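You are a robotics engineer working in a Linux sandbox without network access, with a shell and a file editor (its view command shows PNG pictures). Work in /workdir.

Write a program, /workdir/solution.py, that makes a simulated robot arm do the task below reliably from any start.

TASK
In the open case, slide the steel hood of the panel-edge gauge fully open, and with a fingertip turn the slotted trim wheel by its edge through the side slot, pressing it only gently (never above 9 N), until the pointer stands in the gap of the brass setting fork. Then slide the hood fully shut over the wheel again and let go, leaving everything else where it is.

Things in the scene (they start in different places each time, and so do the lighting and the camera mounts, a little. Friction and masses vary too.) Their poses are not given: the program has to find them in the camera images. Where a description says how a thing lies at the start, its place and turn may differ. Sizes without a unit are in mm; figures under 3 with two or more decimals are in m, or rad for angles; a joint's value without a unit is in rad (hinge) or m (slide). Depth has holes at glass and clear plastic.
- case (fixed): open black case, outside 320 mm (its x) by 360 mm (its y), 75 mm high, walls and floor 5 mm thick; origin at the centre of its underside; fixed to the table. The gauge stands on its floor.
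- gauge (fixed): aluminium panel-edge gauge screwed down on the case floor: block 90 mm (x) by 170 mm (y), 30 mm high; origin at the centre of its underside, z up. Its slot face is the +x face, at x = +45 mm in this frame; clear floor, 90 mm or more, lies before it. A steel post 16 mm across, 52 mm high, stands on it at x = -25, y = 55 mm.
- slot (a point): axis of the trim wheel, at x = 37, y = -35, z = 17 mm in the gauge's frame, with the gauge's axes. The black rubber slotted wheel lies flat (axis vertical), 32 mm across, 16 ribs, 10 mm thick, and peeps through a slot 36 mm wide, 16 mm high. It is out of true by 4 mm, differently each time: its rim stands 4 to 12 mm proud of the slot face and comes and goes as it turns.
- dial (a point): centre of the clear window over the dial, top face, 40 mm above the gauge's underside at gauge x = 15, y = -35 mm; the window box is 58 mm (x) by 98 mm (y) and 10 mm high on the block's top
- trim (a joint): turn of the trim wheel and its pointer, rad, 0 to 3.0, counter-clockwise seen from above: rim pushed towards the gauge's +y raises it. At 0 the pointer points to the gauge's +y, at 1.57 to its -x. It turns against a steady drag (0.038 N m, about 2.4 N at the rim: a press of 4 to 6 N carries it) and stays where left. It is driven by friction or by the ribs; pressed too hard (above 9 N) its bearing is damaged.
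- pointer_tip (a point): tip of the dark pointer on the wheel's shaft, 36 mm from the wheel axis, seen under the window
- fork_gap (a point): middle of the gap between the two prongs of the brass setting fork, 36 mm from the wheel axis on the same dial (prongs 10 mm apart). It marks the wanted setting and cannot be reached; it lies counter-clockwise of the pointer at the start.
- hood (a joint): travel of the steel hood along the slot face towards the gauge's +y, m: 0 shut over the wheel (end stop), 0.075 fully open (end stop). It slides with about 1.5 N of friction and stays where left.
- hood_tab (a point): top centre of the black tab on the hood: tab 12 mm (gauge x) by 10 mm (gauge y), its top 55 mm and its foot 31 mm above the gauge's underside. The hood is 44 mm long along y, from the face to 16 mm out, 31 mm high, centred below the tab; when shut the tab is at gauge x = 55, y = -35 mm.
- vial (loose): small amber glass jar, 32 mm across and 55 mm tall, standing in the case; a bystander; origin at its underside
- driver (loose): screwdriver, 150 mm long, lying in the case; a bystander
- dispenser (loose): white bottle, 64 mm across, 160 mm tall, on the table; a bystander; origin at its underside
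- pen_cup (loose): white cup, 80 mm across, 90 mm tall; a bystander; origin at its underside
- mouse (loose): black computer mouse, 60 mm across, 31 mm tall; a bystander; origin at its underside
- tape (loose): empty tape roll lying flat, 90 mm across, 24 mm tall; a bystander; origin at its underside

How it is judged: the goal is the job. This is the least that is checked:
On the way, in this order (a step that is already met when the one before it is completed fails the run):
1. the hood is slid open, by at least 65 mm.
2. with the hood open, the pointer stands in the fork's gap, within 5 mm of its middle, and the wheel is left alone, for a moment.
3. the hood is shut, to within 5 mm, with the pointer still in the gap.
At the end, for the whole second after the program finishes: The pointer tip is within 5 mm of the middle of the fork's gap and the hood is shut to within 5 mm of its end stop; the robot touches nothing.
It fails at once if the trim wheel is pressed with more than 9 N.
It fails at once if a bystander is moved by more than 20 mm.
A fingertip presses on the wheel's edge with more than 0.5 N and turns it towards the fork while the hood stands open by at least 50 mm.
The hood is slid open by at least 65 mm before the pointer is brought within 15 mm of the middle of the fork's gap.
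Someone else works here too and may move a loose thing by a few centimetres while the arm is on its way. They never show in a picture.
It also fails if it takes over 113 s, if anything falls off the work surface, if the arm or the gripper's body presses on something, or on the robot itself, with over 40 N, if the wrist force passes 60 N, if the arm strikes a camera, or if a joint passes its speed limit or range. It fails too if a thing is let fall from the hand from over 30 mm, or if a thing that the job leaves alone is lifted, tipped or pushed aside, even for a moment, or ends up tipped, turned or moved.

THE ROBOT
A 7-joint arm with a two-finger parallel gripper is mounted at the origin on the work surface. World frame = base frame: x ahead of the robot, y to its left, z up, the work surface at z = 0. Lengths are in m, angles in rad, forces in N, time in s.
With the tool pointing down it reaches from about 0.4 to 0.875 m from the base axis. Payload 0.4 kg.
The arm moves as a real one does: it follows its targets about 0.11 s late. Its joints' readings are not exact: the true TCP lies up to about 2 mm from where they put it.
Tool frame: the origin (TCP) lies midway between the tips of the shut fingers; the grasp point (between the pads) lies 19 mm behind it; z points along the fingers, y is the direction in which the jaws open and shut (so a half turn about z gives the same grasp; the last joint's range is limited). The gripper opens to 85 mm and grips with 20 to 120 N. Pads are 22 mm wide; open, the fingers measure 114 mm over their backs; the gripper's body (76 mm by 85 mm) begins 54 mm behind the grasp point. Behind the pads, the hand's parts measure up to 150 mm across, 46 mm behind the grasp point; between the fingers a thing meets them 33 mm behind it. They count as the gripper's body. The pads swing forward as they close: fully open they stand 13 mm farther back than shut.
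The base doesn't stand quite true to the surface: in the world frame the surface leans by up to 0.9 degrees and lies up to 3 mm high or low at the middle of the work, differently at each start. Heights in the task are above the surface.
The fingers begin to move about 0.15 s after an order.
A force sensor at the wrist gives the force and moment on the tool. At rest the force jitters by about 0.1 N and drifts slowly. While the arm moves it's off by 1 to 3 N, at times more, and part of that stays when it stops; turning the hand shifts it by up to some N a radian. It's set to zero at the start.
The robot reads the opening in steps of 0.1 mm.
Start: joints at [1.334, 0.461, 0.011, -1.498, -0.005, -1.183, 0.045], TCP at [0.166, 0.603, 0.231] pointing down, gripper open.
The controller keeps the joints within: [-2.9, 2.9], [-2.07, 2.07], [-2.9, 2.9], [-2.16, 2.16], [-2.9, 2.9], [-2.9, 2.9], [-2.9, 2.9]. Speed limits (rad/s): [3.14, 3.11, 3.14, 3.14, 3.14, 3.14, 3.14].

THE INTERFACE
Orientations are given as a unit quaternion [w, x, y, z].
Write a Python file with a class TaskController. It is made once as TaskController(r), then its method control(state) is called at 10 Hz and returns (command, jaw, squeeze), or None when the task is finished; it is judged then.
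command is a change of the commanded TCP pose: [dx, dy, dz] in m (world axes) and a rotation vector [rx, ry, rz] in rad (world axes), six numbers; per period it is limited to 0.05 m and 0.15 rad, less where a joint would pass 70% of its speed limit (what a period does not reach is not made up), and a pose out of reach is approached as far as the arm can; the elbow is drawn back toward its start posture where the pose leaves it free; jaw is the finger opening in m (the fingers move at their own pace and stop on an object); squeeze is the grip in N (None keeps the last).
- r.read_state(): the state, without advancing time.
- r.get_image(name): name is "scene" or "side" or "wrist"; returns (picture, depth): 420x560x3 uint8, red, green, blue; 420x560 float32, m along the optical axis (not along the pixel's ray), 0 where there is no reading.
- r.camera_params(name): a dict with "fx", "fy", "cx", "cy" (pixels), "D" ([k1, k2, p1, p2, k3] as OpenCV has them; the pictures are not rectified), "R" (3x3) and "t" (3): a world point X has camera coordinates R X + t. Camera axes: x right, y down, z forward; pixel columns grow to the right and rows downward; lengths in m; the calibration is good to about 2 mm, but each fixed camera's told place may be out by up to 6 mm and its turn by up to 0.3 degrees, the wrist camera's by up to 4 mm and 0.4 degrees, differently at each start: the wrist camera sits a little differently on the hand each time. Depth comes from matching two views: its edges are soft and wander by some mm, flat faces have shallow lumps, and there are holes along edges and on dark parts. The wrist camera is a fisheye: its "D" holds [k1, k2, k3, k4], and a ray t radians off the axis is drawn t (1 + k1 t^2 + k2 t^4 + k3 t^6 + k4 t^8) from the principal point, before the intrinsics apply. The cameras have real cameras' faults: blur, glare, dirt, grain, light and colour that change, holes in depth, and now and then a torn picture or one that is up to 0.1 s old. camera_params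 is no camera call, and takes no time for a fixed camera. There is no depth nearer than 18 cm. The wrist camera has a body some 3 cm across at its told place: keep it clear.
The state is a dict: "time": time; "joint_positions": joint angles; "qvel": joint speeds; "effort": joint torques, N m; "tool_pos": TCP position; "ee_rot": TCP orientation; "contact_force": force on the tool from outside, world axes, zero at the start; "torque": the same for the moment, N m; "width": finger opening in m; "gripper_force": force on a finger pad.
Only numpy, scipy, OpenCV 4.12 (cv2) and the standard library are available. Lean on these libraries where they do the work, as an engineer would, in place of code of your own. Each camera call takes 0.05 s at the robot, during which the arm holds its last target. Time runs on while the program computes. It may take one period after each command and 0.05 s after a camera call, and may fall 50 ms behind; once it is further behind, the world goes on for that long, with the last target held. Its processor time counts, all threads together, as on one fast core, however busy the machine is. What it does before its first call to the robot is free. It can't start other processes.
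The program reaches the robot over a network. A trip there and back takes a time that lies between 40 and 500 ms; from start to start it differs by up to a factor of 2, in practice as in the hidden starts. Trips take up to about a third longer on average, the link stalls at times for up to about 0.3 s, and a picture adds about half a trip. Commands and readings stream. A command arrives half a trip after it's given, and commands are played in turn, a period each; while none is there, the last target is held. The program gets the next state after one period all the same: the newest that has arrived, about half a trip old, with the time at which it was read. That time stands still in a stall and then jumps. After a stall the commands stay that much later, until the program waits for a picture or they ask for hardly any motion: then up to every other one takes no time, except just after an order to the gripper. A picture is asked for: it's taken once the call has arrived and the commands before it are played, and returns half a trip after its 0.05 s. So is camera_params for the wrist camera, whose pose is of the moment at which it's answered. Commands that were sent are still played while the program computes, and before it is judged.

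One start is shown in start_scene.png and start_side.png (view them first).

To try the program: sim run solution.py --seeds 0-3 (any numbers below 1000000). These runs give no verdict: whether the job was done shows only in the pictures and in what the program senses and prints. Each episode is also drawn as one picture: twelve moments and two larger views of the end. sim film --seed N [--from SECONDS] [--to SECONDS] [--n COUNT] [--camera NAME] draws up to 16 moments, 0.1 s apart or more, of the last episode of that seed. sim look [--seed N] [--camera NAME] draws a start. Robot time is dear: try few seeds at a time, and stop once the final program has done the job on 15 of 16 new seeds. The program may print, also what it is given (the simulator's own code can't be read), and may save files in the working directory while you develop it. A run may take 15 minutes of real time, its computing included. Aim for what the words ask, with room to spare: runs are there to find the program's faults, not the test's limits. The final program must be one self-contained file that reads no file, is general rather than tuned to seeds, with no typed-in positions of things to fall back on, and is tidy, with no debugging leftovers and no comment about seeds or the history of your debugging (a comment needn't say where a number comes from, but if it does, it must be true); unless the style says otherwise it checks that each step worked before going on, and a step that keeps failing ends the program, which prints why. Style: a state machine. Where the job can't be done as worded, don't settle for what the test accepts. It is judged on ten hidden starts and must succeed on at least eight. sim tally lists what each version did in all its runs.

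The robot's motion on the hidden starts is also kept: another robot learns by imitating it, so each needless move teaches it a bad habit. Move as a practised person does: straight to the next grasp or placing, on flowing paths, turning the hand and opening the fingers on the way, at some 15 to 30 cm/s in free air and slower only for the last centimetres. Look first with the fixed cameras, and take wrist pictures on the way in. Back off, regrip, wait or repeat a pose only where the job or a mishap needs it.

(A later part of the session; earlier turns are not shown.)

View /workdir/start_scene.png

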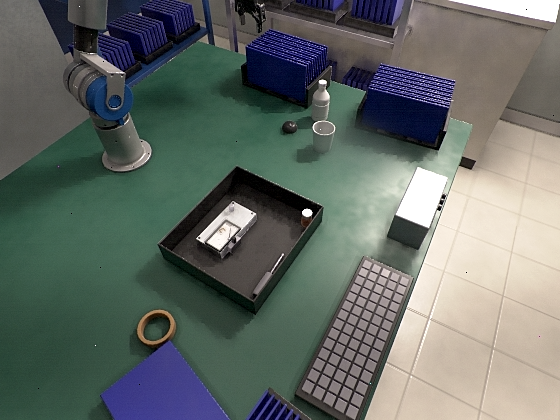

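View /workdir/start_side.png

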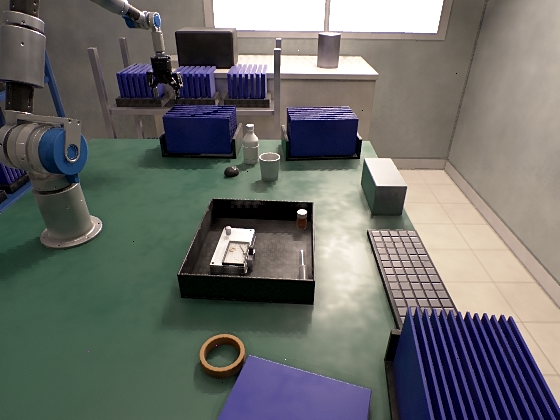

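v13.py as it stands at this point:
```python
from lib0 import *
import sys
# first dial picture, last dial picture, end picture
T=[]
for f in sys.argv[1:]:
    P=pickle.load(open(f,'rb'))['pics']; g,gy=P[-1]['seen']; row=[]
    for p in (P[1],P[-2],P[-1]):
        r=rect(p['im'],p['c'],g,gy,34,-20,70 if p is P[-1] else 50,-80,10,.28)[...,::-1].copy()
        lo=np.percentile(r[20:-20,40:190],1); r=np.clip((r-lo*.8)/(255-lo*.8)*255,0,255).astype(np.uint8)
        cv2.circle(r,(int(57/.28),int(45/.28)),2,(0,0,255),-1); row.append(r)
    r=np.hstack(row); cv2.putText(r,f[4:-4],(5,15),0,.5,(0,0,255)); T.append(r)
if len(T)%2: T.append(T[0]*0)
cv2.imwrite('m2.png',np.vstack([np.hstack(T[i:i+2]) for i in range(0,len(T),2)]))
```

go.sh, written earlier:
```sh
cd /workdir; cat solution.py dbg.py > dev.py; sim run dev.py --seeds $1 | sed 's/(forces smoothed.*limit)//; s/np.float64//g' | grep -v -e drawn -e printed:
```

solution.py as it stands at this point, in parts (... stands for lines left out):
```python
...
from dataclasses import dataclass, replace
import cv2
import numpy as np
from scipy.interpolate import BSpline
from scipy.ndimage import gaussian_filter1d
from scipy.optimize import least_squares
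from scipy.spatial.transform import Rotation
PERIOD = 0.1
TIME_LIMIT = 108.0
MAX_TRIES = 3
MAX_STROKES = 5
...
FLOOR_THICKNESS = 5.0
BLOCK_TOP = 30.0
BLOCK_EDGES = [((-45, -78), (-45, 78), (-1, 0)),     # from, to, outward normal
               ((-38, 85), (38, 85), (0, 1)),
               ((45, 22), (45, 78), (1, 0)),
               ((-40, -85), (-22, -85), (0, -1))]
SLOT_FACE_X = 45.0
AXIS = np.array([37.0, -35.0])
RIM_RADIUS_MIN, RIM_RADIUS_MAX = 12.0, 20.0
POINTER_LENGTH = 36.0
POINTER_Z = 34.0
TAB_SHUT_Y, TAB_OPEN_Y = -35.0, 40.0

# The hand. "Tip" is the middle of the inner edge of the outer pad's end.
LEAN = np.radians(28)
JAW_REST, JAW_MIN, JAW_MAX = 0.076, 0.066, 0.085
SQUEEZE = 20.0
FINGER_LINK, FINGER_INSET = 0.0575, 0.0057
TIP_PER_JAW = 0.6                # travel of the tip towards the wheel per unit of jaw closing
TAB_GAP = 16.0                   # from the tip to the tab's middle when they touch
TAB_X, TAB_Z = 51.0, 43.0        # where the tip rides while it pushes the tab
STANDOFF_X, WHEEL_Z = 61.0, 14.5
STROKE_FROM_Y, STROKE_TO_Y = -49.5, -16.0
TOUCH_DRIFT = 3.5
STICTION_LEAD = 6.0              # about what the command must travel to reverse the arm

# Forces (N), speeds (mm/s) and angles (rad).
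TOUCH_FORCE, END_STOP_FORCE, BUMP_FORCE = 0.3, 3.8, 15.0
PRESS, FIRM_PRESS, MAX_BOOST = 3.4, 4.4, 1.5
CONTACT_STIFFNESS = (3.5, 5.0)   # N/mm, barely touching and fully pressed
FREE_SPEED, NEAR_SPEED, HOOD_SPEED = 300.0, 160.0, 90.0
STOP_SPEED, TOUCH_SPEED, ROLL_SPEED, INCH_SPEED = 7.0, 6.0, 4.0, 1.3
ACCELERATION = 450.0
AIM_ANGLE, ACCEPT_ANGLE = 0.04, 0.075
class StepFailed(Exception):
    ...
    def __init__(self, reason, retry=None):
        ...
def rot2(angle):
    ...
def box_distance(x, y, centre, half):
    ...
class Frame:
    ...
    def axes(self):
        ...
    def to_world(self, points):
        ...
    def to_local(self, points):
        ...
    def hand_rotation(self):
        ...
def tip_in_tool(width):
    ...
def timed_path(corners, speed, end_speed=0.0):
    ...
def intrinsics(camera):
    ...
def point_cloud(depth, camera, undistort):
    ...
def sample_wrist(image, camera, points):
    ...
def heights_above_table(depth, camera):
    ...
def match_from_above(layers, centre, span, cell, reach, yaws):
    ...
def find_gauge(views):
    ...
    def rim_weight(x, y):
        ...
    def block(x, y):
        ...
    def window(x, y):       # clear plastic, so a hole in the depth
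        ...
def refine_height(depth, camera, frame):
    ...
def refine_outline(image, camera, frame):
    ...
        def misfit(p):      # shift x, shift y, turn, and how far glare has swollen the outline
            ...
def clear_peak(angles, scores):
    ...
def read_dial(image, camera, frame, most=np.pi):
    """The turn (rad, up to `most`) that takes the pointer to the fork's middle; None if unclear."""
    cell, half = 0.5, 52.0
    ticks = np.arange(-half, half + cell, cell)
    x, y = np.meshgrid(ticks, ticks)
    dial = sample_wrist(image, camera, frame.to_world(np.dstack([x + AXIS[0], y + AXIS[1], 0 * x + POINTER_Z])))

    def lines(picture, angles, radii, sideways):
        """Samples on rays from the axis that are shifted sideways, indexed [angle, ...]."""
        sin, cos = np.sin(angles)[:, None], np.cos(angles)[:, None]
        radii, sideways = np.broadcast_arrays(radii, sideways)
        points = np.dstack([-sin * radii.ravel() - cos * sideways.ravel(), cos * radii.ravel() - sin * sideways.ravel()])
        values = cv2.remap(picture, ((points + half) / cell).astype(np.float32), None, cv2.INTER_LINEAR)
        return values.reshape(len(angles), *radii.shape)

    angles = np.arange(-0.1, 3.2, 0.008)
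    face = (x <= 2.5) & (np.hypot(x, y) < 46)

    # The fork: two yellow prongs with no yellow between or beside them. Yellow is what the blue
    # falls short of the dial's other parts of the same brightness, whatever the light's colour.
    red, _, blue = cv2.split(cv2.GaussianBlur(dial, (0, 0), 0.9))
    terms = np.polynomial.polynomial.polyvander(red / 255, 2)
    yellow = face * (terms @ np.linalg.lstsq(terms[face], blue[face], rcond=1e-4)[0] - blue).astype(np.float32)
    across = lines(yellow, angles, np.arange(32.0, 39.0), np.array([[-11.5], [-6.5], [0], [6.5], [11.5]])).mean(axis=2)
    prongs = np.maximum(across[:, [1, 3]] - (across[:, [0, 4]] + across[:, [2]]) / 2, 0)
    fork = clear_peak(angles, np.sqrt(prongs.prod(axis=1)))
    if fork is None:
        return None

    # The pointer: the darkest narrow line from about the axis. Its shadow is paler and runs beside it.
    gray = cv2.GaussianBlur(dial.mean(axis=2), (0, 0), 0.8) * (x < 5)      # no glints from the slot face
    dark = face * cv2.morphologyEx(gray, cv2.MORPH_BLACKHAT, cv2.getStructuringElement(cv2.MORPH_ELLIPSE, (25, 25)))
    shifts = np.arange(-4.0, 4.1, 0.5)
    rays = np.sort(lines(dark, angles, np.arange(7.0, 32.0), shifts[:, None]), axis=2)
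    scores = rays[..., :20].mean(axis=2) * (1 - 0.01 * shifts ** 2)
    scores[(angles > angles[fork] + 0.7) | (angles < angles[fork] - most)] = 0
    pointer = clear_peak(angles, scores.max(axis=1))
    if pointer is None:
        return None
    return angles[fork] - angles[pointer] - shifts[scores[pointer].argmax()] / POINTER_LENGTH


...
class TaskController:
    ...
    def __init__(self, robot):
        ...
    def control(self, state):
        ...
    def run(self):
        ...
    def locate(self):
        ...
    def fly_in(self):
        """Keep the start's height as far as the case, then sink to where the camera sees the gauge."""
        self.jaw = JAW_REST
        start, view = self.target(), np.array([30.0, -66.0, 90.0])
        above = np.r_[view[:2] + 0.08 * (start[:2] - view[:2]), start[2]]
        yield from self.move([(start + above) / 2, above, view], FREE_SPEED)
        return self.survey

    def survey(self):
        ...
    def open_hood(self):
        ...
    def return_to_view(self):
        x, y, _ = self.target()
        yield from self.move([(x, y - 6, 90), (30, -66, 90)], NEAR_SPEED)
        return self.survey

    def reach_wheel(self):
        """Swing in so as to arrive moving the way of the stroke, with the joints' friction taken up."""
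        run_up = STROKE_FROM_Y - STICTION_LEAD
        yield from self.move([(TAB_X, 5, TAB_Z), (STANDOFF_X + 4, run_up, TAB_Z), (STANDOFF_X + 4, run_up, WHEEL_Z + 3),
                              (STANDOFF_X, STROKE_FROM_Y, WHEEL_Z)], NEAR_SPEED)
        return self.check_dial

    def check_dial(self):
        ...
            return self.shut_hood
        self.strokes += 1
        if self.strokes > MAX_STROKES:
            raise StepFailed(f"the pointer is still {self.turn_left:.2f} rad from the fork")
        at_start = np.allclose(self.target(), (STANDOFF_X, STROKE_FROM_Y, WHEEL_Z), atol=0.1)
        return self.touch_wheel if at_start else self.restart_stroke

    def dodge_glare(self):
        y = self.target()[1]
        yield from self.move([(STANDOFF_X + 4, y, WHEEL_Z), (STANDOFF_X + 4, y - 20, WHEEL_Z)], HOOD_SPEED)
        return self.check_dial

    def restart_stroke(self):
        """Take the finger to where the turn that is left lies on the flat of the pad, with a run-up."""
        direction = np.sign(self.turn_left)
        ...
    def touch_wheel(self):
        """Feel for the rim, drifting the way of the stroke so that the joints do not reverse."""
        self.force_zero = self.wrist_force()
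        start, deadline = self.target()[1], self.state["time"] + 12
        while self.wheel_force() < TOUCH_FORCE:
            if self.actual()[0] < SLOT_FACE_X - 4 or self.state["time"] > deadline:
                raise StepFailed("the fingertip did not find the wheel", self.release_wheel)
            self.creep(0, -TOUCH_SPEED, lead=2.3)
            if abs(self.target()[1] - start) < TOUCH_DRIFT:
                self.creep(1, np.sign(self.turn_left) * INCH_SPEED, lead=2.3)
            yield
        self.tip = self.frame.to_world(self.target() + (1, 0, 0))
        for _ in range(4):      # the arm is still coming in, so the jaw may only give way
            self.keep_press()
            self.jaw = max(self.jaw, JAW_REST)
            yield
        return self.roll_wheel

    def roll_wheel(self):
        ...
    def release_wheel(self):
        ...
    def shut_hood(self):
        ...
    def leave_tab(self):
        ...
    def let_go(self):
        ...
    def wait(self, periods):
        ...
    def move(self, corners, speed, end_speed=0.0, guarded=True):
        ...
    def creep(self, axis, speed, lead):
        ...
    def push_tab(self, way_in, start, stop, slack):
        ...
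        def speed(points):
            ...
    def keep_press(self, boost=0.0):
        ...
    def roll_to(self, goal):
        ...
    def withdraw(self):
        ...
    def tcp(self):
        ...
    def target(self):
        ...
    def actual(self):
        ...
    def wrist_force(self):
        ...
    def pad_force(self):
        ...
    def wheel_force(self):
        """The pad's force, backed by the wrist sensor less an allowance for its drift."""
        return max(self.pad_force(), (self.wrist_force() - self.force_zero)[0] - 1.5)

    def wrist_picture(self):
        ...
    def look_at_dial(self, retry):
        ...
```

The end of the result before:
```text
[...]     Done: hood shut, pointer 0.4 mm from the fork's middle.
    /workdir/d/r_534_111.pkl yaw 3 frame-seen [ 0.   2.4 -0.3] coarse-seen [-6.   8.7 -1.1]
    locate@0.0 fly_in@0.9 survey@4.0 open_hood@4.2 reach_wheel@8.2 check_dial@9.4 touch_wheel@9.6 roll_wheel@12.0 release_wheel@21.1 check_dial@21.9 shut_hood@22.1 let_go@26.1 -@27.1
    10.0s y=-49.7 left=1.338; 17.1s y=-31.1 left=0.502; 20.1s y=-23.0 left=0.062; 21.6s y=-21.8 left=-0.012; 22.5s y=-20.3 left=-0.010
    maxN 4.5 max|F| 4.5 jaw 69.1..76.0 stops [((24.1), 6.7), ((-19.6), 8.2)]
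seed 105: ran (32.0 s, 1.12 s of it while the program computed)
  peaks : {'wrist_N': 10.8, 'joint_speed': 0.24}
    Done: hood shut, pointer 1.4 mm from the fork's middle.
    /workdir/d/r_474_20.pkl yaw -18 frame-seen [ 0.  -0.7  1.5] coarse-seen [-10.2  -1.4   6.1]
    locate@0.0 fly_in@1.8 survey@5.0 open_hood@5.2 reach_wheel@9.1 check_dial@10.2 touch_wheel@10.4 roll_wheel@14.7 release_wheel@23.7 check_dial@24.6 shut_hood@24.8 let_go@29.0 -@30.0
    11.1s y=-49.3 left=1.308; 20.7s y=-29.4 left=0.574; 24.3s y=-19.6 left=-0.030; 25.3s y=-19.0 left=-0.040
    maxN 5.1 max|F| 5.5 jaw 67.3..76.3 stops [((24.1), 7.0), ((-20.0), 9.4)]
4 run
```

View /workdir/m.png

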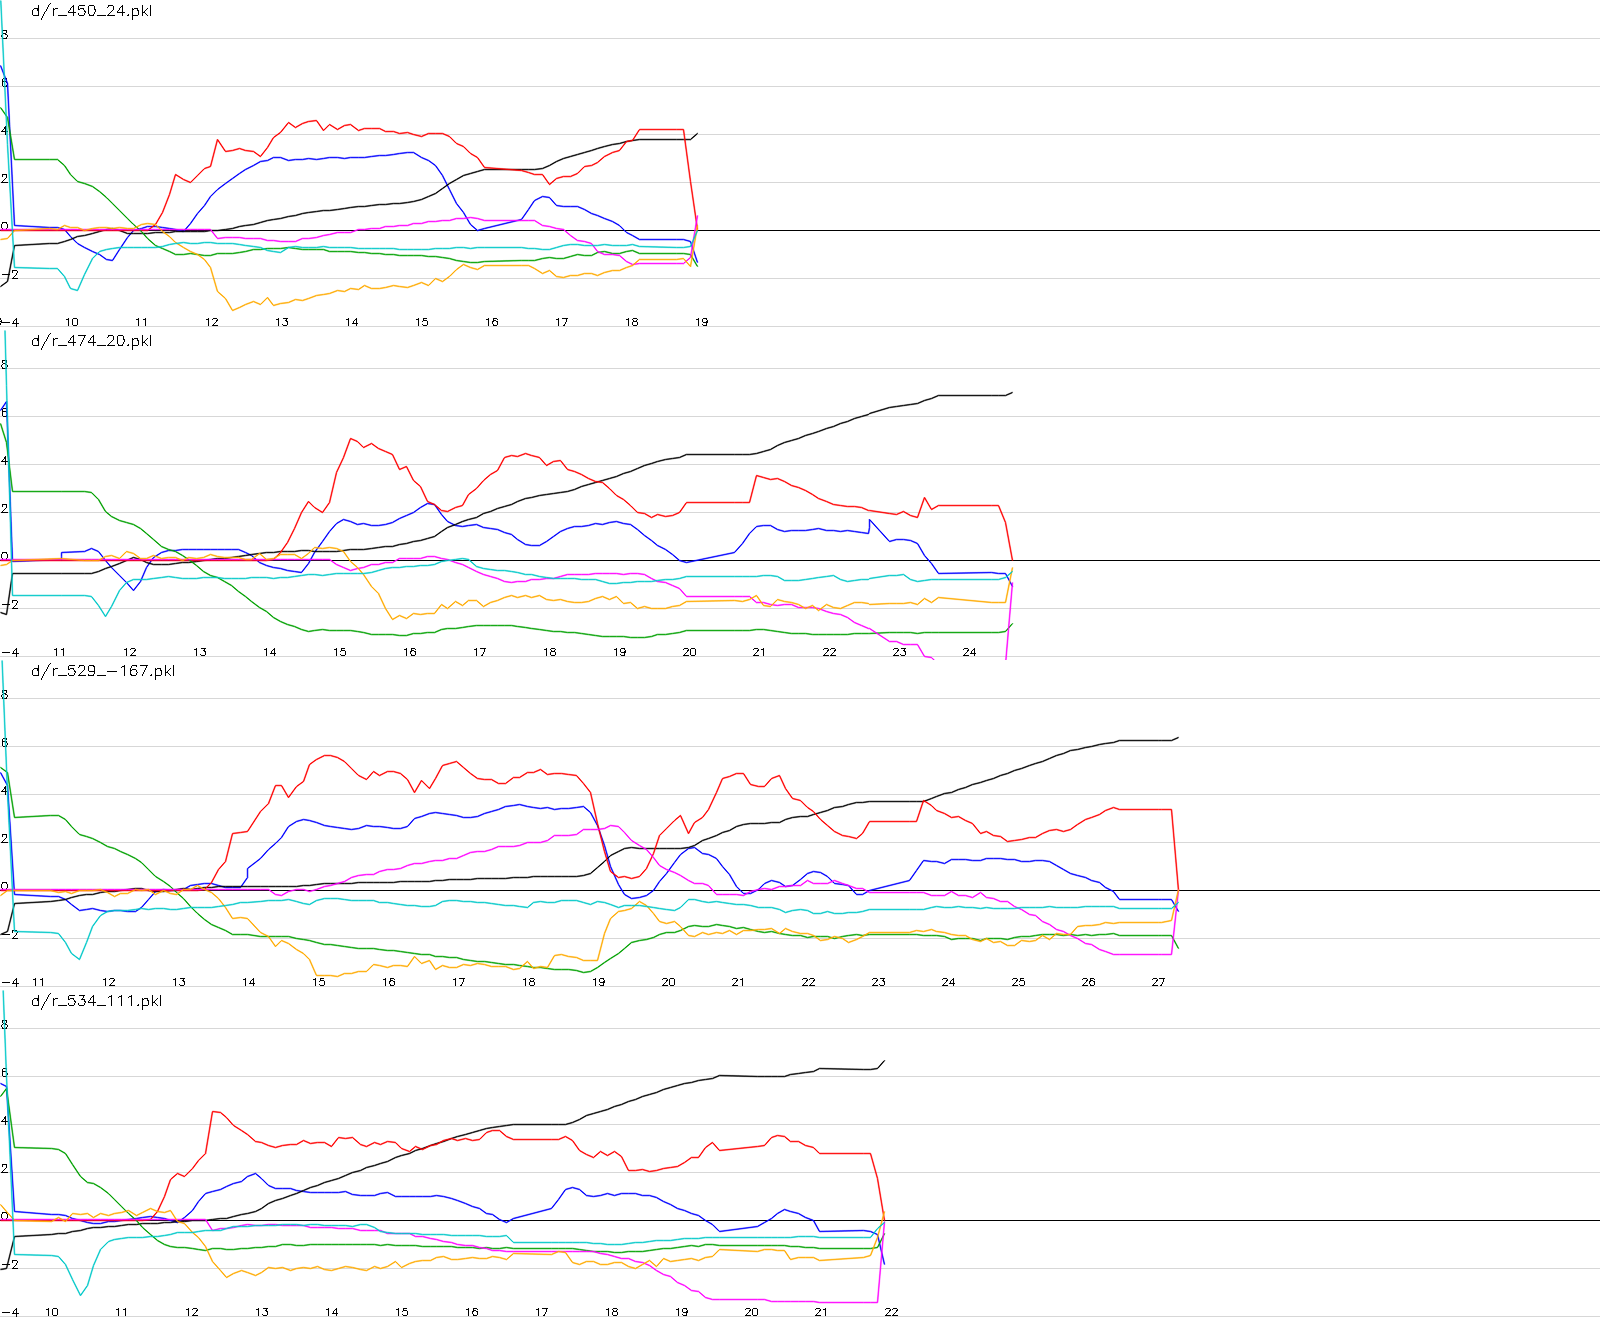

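```bash
cd /workdir; python3 - <<'E'
s=open('solution.py').read()
def rep(a,b):
    global s
    assert s.count(a)==1,a
    s=s.replace(a,b)
rep("(self.wrist_force() - self.force_zero)[0] - 1.5)","np.linalg.norm(self.wrist_force() - self.force_zero) - 1.5)")
rep("backed by the wrist sensor less an allowance for its drift.","backed by the wrist's whole force less an allowance for drag and drift.")
rep('''    def dodge_glare(self):
        y =''','''    def dodge_glare(self):
        self.turn_left = None
        y =''')
rep('''        yield from self.move([(TAB_X, 5, TAB_Z), (STANDOFF_X + 4, run_up, TAB_Z), (STANDOFF_X + 4, run_up, WHEEL_Z + 3),
                              (STANDOFF_X, STROKE_FROM_Y, WHEEL_Z)], NEAR_SPEED)''','''        yield from self.move([(TAB_X, 5, TAB_Z), (STANDOFF_X + 4, run_up, TAB_Z),
                              (STANDOFF_X + 4, run_up, WHEEL_Z + 3), (STANDOFF_X, STROKE_FROM_Y, WHEEL_Z)], NEAR_SPEED)''')
rep('''        points = np.dstack([-sin * radii.ravel() - cos * sideways.ravel(), cos * radii.ravel() - sin * sideways.ravel()])
''','''        out, side = radii.ravel(), sideways.ravel()
        points = np.dstack([-sin * out - cos * side, cos * out - sin * side])
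''')
rep('''    across = lines(yellow, angles, np.arange(32.0, 39.0), np.array([[-11.5], [-6.5], [0], [6.5], [11.5]])).mean(axis=2)
''','''    across = lines(yellow, angles, np.arange(32.0, 39.0), np.c_[[-11.5, -6.5, 0, 6.5, 11.5]]).mean(axis=2)
''')
rep("start, view = self.target(), np.array([30.0, -66.0, 90.0])\n        above = np.r_[view[:2] + 0.08 * (start[:2] - view[:2]), start[2]]\n        yield from self.move([(start + above) / 2, above, view], FREE_SPEED)",
"start = self.target()\n        above = np.r_[VIEW[:2] + 0.08 * (start[:2] - VIEW[:2]), start[2]]\n        yield from self.move([(start + above) / 2, above, VIEW], FREE_SPEED)")
rep("[(x, y - 6, 90), (30, -66, 90)]","[(x, y - 6, VIEW[2]), VIEW]")
rep("TAB_GAP = 16.0 ","VIEW = np.array([30.0, -66.0, 90.0])    # where the tip is for the first wrist picture\nTAB_GAP = 16.0 ")
rep("TOUCH_DRIFT = 3.5\n","TOUCH_DRIFT = 3.5                # along the stroke, while feeling for the rim\n")
rep('''        self.tip = self.frame.to_world(self.target() + (1, 0, 0))
        for _ in range(4):      # the arm is still coming in, so the jaw may only give way
''','''        # The arm is still coming in: take back some of its lead, and let the jaw only give way.
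        self.tip = self.frame.to_world(self.target() + (1, 0, 0))
        for _ in range(4):
''')
open('solution.py','w').write(s)
E
awk 'length>120' solution.py; sed -n '/^class TaskController/,$p' solution.py; mv d/r_* d/a; bash go.sh 200-207; python3 v13.py d/r_*
```

View /workdir/m2.png

```text
class TaskController:
    """Each state is a generator: it yields once per period and returns the next state."""

    def __init__(self, robot):
        self.robot = robot
        self.state = robot.read_state()
        self.rotation = Rotation.from_quat(self.state["ee_rot"], scalar_first=True)
        self.tip = self.state["tool_pos"] + self.rotation.apply(tip_in_tool(JAW_REST))
        self.jaw = JAW_MAX
        self.seen = None            # the gauge's frame as the wrist camera sees it
        self.frame = None           # the gauge's frame as the arm moves in it
        self.turn_left = None
        self.press = PRESS
        self.force_zero = np.zeros(3)
        self.strokes = 0
        self.machine = self.run()

    def control(self, state):
        self.state = state
        position, rotation = self.tcp(), self.rotation
        if state["time"] > TIME_LIMIT:
            print("Stopped: out of time.")
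            return None
        try:
            next(self.machine)
        except StopIteration:
            return None
        command = np.r_[self.tcp() - position, (self.rotation * rotation.inv()).as_rotvec()]
        return command, self.jaw, SQUEEZE

    def run(self):
        current, failures = self.locate, {}
        while current is not None:
            try:
                current = yield from current()
            except StepFailed as failure:
                name = current.__name__
                failures[name] = failures.get(name, 0) + 1
                if failure.retry is None or failures[name] >= MAX_TRIES:
                    print(f"Stopped in {name}: {failure}.")
                    yield from self.withdraw()
                    return
                print(f"Trying again after {name}: {failure}.")
                current = failure.retry

    # ------------------------------------------------------------ states

    def locate(self):
        views = [(self.robot.get_image(name)[1], self.robot.camera_params(name)) for name in ("scene", "side")]
        self.frame = find_gauge(views)
        if self.frame is None:
            raise StepFailed("the fixed cameras do not show the gauge", self.locate)
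        yield
        return self.fly_in

    def fly_in(self):
        """Keep the start's height as far as the case, then sink to where the camera sees the gauge."""
        self.jaw = JAW_REST
        start = self.target()
        above = np.r_[VIEW[:2] + 0.08 * (start[:2] - VIEW[:2]), start[2]]
        yield from self.move([(start + above) / 2, above, VIEW], FREE_SPEED)
        return self.survey

    def survey(self):
        yield from self.wait(2)
        image, depth, camera = self.wrist_picture()
        seen = refine_outline(image, camera, refine_height(depth, camera, self.frame))
        if seen is None:
            raise StepFailed("the gauge's outline is not clear in the wrist picture", self.survey)
        self.seen = seen
        height = 0.75 * seen.origin[2] + 0.25 * self.frame.origin[2]    # the cameras err independently
        self.frame = replace(seen, origin=np.r_[seen.origin[:2], height])
        return self.open_hood

    def open_hood(self):
        behind = TAB_SHUT_Y - TAB_GAP - 12
        stop = TAB_OPEN_Y - TAB_GAP
        error = yield from self.push_tab([(TAB_X, behind, 65), (TAB_X, behind, TAB_Z)], behind, stop, 6.0)
        if error is None:
            raise StepFailed("the hood did not reach its open stop", self.return_to_view)
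        self.frame = replace(self.frame, origin=self.frame.to_world([0, error, 0]))
        return self.reach_wheel

    def return_to_view(self):
        x, y, _ = self.target()
        yield from self.move([(x, y - 6, VIEW[2]), VIEW], NEAR_SPEED)
        return self.survey

    def reach_wheel(self):
        """Swing in so as to arrive moving the way of the stroke, with the joints' friction taken up."""
        run_up = STROKE_FROM_Y - STICTION_LEAD
        yield from self.move([(TAB_X, 5, TAB_Z), (STANDOFF_X + 4, run_up, TAB_Z),
                              (STANDOFF_X + 4, run_up, WHEEL_Z + 3), (STANDOFF_X, STROKE_FROM_Y, WHEEL_Z)], NEAR_SPEED)
        return self.check_dial

    def check_dial(self):
        """With the finger off the wheel, decide between a stroke and shutting the hood."""
        yield from self.wait(2)
        yield from self.look_at_dial(retry=self.dodge_glare)
        if abs(self.turn_left) < ACCEPT_ANGLE:
            return self.shut_hood
        self.strokes += 1
        if self.strokes > MAX_STROKES:
            raise StepFailed(f"the pointer is still {self.turn_left:.2f} rad from the fork")
        at_start = np.allclose(self.target(), (STANDOFF_X, STROKE_FROM_Y, WHEEL_Z), atol=0.1)
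        return self.touch_wheel if at_start else self.restart_stroke

    def dodge_glare(self):
        self.turn_left = None
        y = self.target()[1]
        yield from self.move([(STANDOFF_X + 4, y, WHEEL_Z), (STANDOFF_X + 4, y - 20, WHEEL_Z)], HOOD_SPEED)
        return self.check_dial

    def restart_stroke(self):
        """Take the finger to where the turn that is left lies on the flat of the pad, with a run-up."""
        direction = np.sign(self.turn_left)
        start = np.clip(AXIS[1] - 8 * self.turn_left - direction * TOUCH_DRIFT, STROKE_FROM_Y, STROKE_TO_Y)
        run_up = start - direction * STICTION_LEAD
        self.jaw = JAW_REST
        yield from self.move([(STANDOFF_X + 3, self.target()[1], WHEEL_Z), (STANDOFF_X + 6, run_up, WHEEL_Z),
                              (STANDOFF_X, run_up, WHEEL_Z), (STANDOFF_X, start, WHEEL_Z)], HOOD_SPEED)
        yield from self.wait(5)
        return self.touch_wheel

    def touch_wheel(self):
        """Feel for the rim, drifting the way of the stroke so that the joints do not reverse."""
        self.force_zero = self.wrist_force()
        start, deadline = self.target()[1], self.state["time"] + 12
        while self.wheel_force() < TOUCH_FORCE:
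            if self.actual()[0] < SLOT_FACE_X - 4 or self.state["time"] > deadline:
                raise StepFailed("the fingertip did not find the wheel", self.release_wheel)
            self.creep(0, -TOUCH_SPEED, lead=2.3)
            if abs(self.target()[1] - start) < TOUCH_DRIFT:
                self.creep(1, np.sign(self.turn_left) * INCH_SPEED, lead=2.3)
            yield
        # The arm is still coming in: take back some of its lead, and let the jaw only give way.
        self.tip = self.frame.to_world(self.target() + (1, 0, 0))
        for _ in range(4):
            self.keep_press()
            self.jaw = max(self.jaw, JAW_REST)
            yield
        return self.roll_wheel

    def roll_wheel(self):
        """Roll in legs that stop short of the fork, reading the dial after each."""
        direction, travel_per_rad = np.sign(self.turn_left), RIM_RADIUS_MIN
        end = STROKE_TO_Y if direction > 0 else STROKE_FROM_Y
        while direction * self.turn_left > AIM_ANGLE:
            start, before = self.actual()[1], self.turn_left
            goal = start + direction * min(travel_per_rad * abs(before), abs(end - start))
            in_range = yield from self.roll_to(goal)
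            yield from self.look_at_dial(retry=self.release_wheel)
            rolled, turned = self.actual()[1] - start, before - self.turn_left
            if abs(rolled) > 4:
                if turned / rolled < 0.6 / RIM_RADIUS_MAX:
                    self.press = FIRM_PRESS
                else:
                    travel_per_rad = np.clip(0.8 * rolled / turned, RIM_RADIUS_MIN, 0.8 * RIM_RADIUS_MAX)
            if not in_range or direction * (end - self.actual()[1]) < 1:
                break
        return self.release_wheel

    def release_wheel(self):
        """The jaw lets go at once; the arm follows straight back, so that the wheel is not dragged."""
        back = 6 + max(self.jaw - JAW_REST, 0) * 1000 * TIP_PER_JAW
        self.jaw = float(np.clip(self.jaw + 0.004, JAW_REST, JAW_MAX))
        yield from self.move([self.target() + (back, 0, 0)], HOOD_SPEED)
        return self.check_dial

    def shut_hood(self):
        self.jaw = JAW_REST
        x, y, _ = self.target()
        beyond = TAB_OPEN_Y + TAB_GAP + 10
        over_tab = [(x + 3, y, 45), (TAB_X + 3, 10, 72), (TAB_X, beyond, 72), (TAB_X, beyond, TAB_Z)]
        error = yield from self.push_tab(over_tab, beyond, TAB_SHUT_Y + TAB_GAP, 3.0)
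        if error is None:
            raise StepFailed("the hood did not reach its shut stop", self.leave_tab)
        return self.let_go

    def leave_tab(self):
        yield from self.withdraw()
        return self.shut_hood

    def let_go(self):
        yield from self.withdraw()
        yield from self.wait(3)
        if self.pad_force() > TOUCH_FORCE:
            raise StepFailed("the finger still touches something", self.let_go)
        print(f"Done: hood shut, pointer {abs(self.turn_left) * POINTER_LENGTH:.1f} mm from the fork's middle.")
        return None

    # ------------------------------------------------------------ motions

    def wait(self, periods):
        for _ in range(periods):
            yield

    def move(self, corners, speed, end_speed=0.0, guarded=True):
        """Take the tip along a smooth path while the hand turns to its working attitude."""
        rotation = self.rotation
        turn = (self.frame.hand_rotation() * rotation.inv()).as_rotvec()
        force = self.wrist_force()
        for point, share in timed_path([self.target(), *corners], speed, end_speed):
            if guarded and np.linalg.norm(self.wrist_force() - force) > BUMP_FORCE:
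                raise StepFailed("the hand bumped into something")
            self.tip = self.frame.to_world(point)
            self.rotation = Rotation.from_rotvec(share * turn) * rotation
            yield

    def creep(self, axis, speed, lead):
        """Step along a gauge axis; once `lead` ahead of where the tip is known to be, only inch on.

        That bounds the force a late reading lets build up, and still frees joints that stick.
        """
        point = self.target()
        room = lead - np.sign(speed) * (point[axis] - self.actual()[axis])
        if room > -STICTION_LEAD:
            point[axis] += np.sign(speed) * min(abs(speed) * PERIOD, max(room, INCH_SPEED * PERIOD))
            self.tip = self.frame.to_world(point)

    def push_tab(self, way_in, start, stop, slack):
        """Push the hood from y = start to its end stop.

        Returns by how much the stop lay beyond y = stop, or None if it was not met within `slack`.
        """
        direction = np.sign(stop - start)

        def speed(points):
            pushing = np.abs(points[:, 2] - TAB_Z) < 1
            return np.where(pushing, HOOD_SPEED, NEAR_SPEED)

        push = [(TAB_X, start + 12 * direction, TAB_Z), (TAB_X, stop - slack * direction, TAB_Z)]
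        yield from self.move(way_in + push, speed, STOP_SPEED)
        deadline = self.state["time"] + 6
        while self.state["time"] < deadline:
            error = self.actual()[1] - stop
            if self.pad_force() > END_STOP_FORCE and abs(error) < slack:
                return error
            if error * direction > slack:
                break
            self.creep(1, STOP_SPEED * direction, lead=5.0)
            yield
        return None

    def keep_press(self, boost=0.0):
        """Set the jaw from the width and the force of one reading, so that delay does not wind it up."""
        excess = self.wheel_force() - self.press - boost
        retreat = excess / np.interp(excess, [-1.5, 0], CONTACT_STIFFNESS) / 1000
        self.jaw = float(np.clip(self.state["width"] + retreat / TIP_PER_JAW, JAW_MIN, JAW_MAX))

    def roll_to(self, goal):
        """Roll the wheel until the tip is at y = goal; False if the finger cannot follow that far."""
        direction = np.sign(goal - self.actual()[1])
        deadline = self.state["time"] + 8 + abs(goal - self.actual()[1])
        boost = 0.0             # makes up the force that is lost in following a rim that recedes
        while (left := direction * (goal - self.actual()[1])) > 0.4:
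            force = self.wheel_force()
            boost = np.clip(boost + (self.press - force) * (0.15 if force < self.press else 0.5), 0, MAX_BOOST)
            self.keep_press(boost)
            out_of_reach = self.jaw <= JAW_MIN and force < self.press / 2
            if out_of_reach or self.jaw >= JAW_MAX or self.state["time"] > deadline:
                return False
            pace = np.interp(force - self.press, [-2.5, -1.3, 0.6, 1.5], [0, 1, 1, 0])
            self.creep(1, direction * pace * min(ROLL_SPEED, 0.8 + left), lead=min(3.0, left + 1.0))
            yield
        for _ in range(2):
            self.keep_press()
            yield
        return True

    def withdraw(self):
        """Come off whatever the finger touches and rise clear of the gauge."""
        if self.seen is None:
            return
        x, y, z = self.target()
        self.jaw = max(self.jaw, JAW_REST)
        away = (x + 12, y, z) if z < BLOCK_TOP else (x, y - 14 * np.sign(y - self.actual()[1]), z + 3)
        yield from self.move([away, (away[0], away[1], max(z, 85))], NEAR_SPEED, guarded=False)

    # ------------------------------------------------------------ senses

    def tcp(self):
        return self.tip - self.rotation.apply(tip_in_tool(JAW_REST))

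    def target(self):
        """Where the tip is commanded to be, in the gauge's frame, with the jaw at rest."""
        return self.frame.to_local(self.tip)

    def actual(self):
        """Where the joints put the tip, in the gauge's frame, with the jaw at rest."""
        rotation = Rotation.from_quat(self.state["ee_rot"], scalar_first=True)
        return self.frame.to_local(self.state["tool_pos"] + rotation.apply(tip_in_tool(JAW_REST)))

    def wrist_force(self):
        return self.state["contact_force"] @ self.frame.axes

    def pad_force(self):
        """The gripper reports the mean of its two pads, and only one touches."""
        return 2 * self.state["gripper_force"]

    def wheel_force(self):
        """The pad's force, backed by the wrist's whole force less an allowance for drag and drift."""
        return max(self.pad_force(), np.linalg.norm(self.wrist_force() - self.force_zero) - 1.5)

    def wrist_picture(self):
        image, depth = self.robot.get_image("wrist")
        camera = self.robot.camera_params("wrist")
        self.state = self.robot.read_state()
        return image, depth, camera

    def look_at_dial(self, retry):
        most = np.pi if self.turn_left is None else abs(self.turn_left) + 0.5
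        for _ in range(2):
            image, _, camera = self.wrist_picture()
            turn = read_dial(image, camera, self.seen, most)
            if turn is not None:
                self.turn_left = turn
                return
            yield
        raise StepFailed("the pointer or the fork cannot be seen", retry)
seed 200: ran (30.95 s, 0.79 s of it while the program computed)
  peaks : {'wrist_N': 9.8, 'joint_speed': 0.25}
    Done: hood shut, pointer 0.4 mm from the fork's middle.
    /workdir/d/r_594_-41.pkl yaw 1 frame-seen [ 0.  -0.4  0.8] coarse-seen [0.7 6.4 3.4]
    locate@0.0 fly_in@1.4 survey@5.0 open_hood@5.2 reach_wheel@8.8 check_dial@10.0 touch_wheel@10.2 roll_wheel@12.5 release_wheel@22.6 check_dial@23.4 shut_hood@23.6 let_go@28.0 -@29.0
    10.7s y=-49.5 left=1.304; 18.3s y=-31.0 left=0.562; 21.6s y=-21.6 left=0.064; 23.1s y=-20.2 left=0.016; 24.1s y=-19.6 left=-0.010
    maxN 4.7 max|F| 5.5 jaw 69.4..76.5 stops [((24.1), 6.5), ((-19.7), 9.7)]
seed 201: ran (44.38 s, 0.81 s of it while the program computed)
  peaks : {'wrist_N': 8.56, 'joint_speed': 0.25}
    Trying again after check_dial: the pointer or the fork cannot be seen.
    Done: hood shut, pointer 0.8 mm from the fork's middle.
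    /workdir/d/r_566_-113.pkl yaw 0 frame-seen [-0.   2.2  1.6] coarse-seen [1.2 9.7 6.2]
    locate@0.0 fly_in@1.4 survey@5.2 open_hood@5.4 reach_wheel@9.6 check_dial@10.8 dodge_glare@12.2 check_dial@12.7 restart_stroke@12.9 touch_wheel@14.5 roll_wheel@16.8 release_wheel@26.6 check_dial@27.4 restart_stroke@27.6 touch_wheel@29.4 roll_wheel@32.2 release_wheel@36.2 check_dial@37.1 shut_hood@37.3 let_go@41.4 -@42.4
    13.4s y=-69.4 left=1.602; 23.5s y=-27.1 left=0.614; 27.1s y=-16.9 left=0.184; 28.1s y=-16.8 left=0.180; 34.0s y=-34.6 left=0.126; 35.1s y=-33.0 left=0.118; 36.8s y=-31.5 left=0.028; 37.8s y=-30.7 left=0.022
    maxN 4.8 max|F| 6.1 jaw 66.6..76.2 stops [((24.1), 6.8), ((-19.7), 8.2)]
seed 202: ran (29.07 s, 0.72 s of it while the program computed)
  peaks : {'wrist_N': 9.51, 'joint_speed': 0.26}
    Done: hood shut, pointer 0.1 mm from the fork's middle.
    /workdir/d/r_556_11.pkl yaw -2 frame-seen [-0.   2.2 -0.1] coarse-seen [-1.8  8.3 -0.5]
    locate@0.0 fly_in@1.4 survey@4.8 open_hood@5.0 reach_wheel@9.0 check_dial@10.2 touch_wheel@10.4 roll_wheel@12.9 release_wheel@21.0 check_dial@21.9 shut_hood@22.1 let_go@26.2 -@27.2
    10.9s y=-49.4 left=0.970; 17.2s y=-34.9 left=0.358; 20.1s y=-29.2 left=0.052; 21.6s y=-28.1 left=0.014; 22.6s y=-26.7 left=0.002
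    maxN 4.9 max|F| 6.0 jaw 71.8..76.0 stops [((24.1), 6.7), ((-19.6), 8.0)]
seed 203: ran (33.52 s, 0.51 s of it while the program computed)
  peaks : {'wrist_N': 11.22, 'joint_speed': 0.22}
    Done: hood shut, pointer 0.7 mm from the fork's middle.
    /workdir/d/r_584_-93.pkl yaw -32 frame-seen [-0.   2.   1.9] coarse-seen [0.2 5.  7.5]
    locate@0.0 fly_in@1.3 survey@5.0 open_hood@5.2 reach_wheel@9.5 check_dial@10.7 touch_wheel@10.9 roll_wheel@13.3 release_wheel@25.0 check_dial@25.9 shut_hood@26.1 let_go@30.5 -@31.5
    11.5s y=-49.3 left=1.418; 19.9s y=-28.7 left=0.586; 23.6s y=-18.7 left=0.084; 25.6s y=-16.8 left=-0.016; 26.8s y=-15.8 left=-0.020
    maxN 5.1 max|F| 5.5 jaw 66.0..77.1 stops [((24.1), 6.9), ((-19.6), 9.3)]
seed 204: ran (28.16 s, 0.72 s of it while the program computed)
  peaks : {'wrist_N': 9.05, 'joint_speed': 0.28}
    Done: hood shut, pointer 1.5 mm from the fork's middle.
    /workdir/d/r_462_145.pkl yaw 8 frame-seen [0.  1.7 0.5] coarse-seen [-0.1  6.3  1.9]
    locate@0.0 fly_in@1.3 survey@4.2 open_hood@4.4 reach_wheel@8.2 check_dial@9.4 touch_wheel@9.6 roll_wheel@12.7 release_wheel@20.6 check_dial@21.3 shut_hood@21.5 let_go@25.4 -@26.4
    10.0s y=-49.7 left=1.070; 17.4s y=-33.1 left=0.288; 19.3s y=-28.9 left=0.110; 21.0s y=-26.1 left=-0.036; 21.9s y=-25.0 left=-0.042
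    maxN 4.9 max|F| 5.2 jaw 73.0..76.5 stops [((24.1), 7.1), ((-19.5), 7.6)]
seed 205: ran (28.55 s, 0.72 s of it while the program computed)
  peaks : {'wrist_N': 9.73, 'joint_speed': 0.25}
    Done: hood shut, pointer 0.4 mm from the fork's middle.
    /workdir/d/r_509_-96.pkl yaw -16 frame-seen [ 0.  -1.2  0.6] coarse-seen [-6.2  2.9  2.6]
    locate@0.0 fly_in@1.2 survey@4.8 open_hood@5.0 reach_wheel@8.5 check_dial@9.7 touch_wheel@10.3 roll_wheel@12.8 release_wheel@21.0 check_dial@21.7 shut_hood@21.9 let_go@25.8 -@26.8
    10.7s y=-48.5 left=1.176; 17.2s y=-32.7 left=0.506; 20.1s y=-24.7 left=0.054; 21.4s y=-23.6 left=0.006; 22.2s y=-22.1 left=-0.010
    maxN 4.3 max|F| 5.2 jaw 70.3..76.2 stops [((24.1), 6.8), ((-19.8), 8.0)]
seed 206: ran (29.87 s, 0.8 s of it while the program computed)
  peaks : {'wrist_N': 10.53, 'joint_speed': 0.28}
    Done: hood shut, pointer 0.7 mm from the fork's middle.
    /workdir/d/r_574_19.pkl yaw 20 frame-seen [ 0.  -1.5  0.5] coarse-seen [1.3 4.6 1.9]
    locate@0.0 fly_in@1.3 survey@4.7 open_hood@4.9 reach_wheel@8.1 check_dial@9.3 touch_wheel@9.5 roll_wheel@12.6 release_wheel@22.3 check_dial@23.0 shut_hood@23.2 let_go@27.1 -@28.1
    9.9s y=-50.7 left=1.408; 18.6s y=-29.1 left=0.490; 21.3s y=-21.6 left=0.072; 22.7s y=-20.6 left=0.008; 23.6s y=-20.0 left=-0.020
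    maxN 5.0 max|F| 5.8 jaw 69.9..77.6 stops [((24.1), 6.4), ((-19.6), 10.1)]
seed 207: ran (26.7 s, 1.02 s of it while the program computed)
  peaks : {'wrist_N': 10.57, 'joint_speed': 0.3}
    Done: hood shut, pointer 0.1 mm from the fork's middle.
    /workdir/d/r_454_91.pkl yaw 24 frame-seen [-0.  -1.6  0.4] coarse-seen [-2.5  2.6  1.5]
    locate@0.0 fly_in@1.7 survey@4.7 open_hood@4.9 reach_wheel@8.3 check_dial@9.5 touch_wheel@9.7 roll_wheel@12.6 release_wheel@18.7 check_dial@19.5 shut_hood@19.7 let_go@23.8 -@24.8
    10.2s y=-49.5 left=0.926; 17.0s y=-35.5 left=0.302; 19.2s y=-30.7 left=0.006; 20.2s y=-30.1 left=0.002
    maxN 4.6 max|F| 5.1 jaw 73.0..76.5 stops [((24.1), 7.2), ((-19.8), 10.1)]
8 run
```

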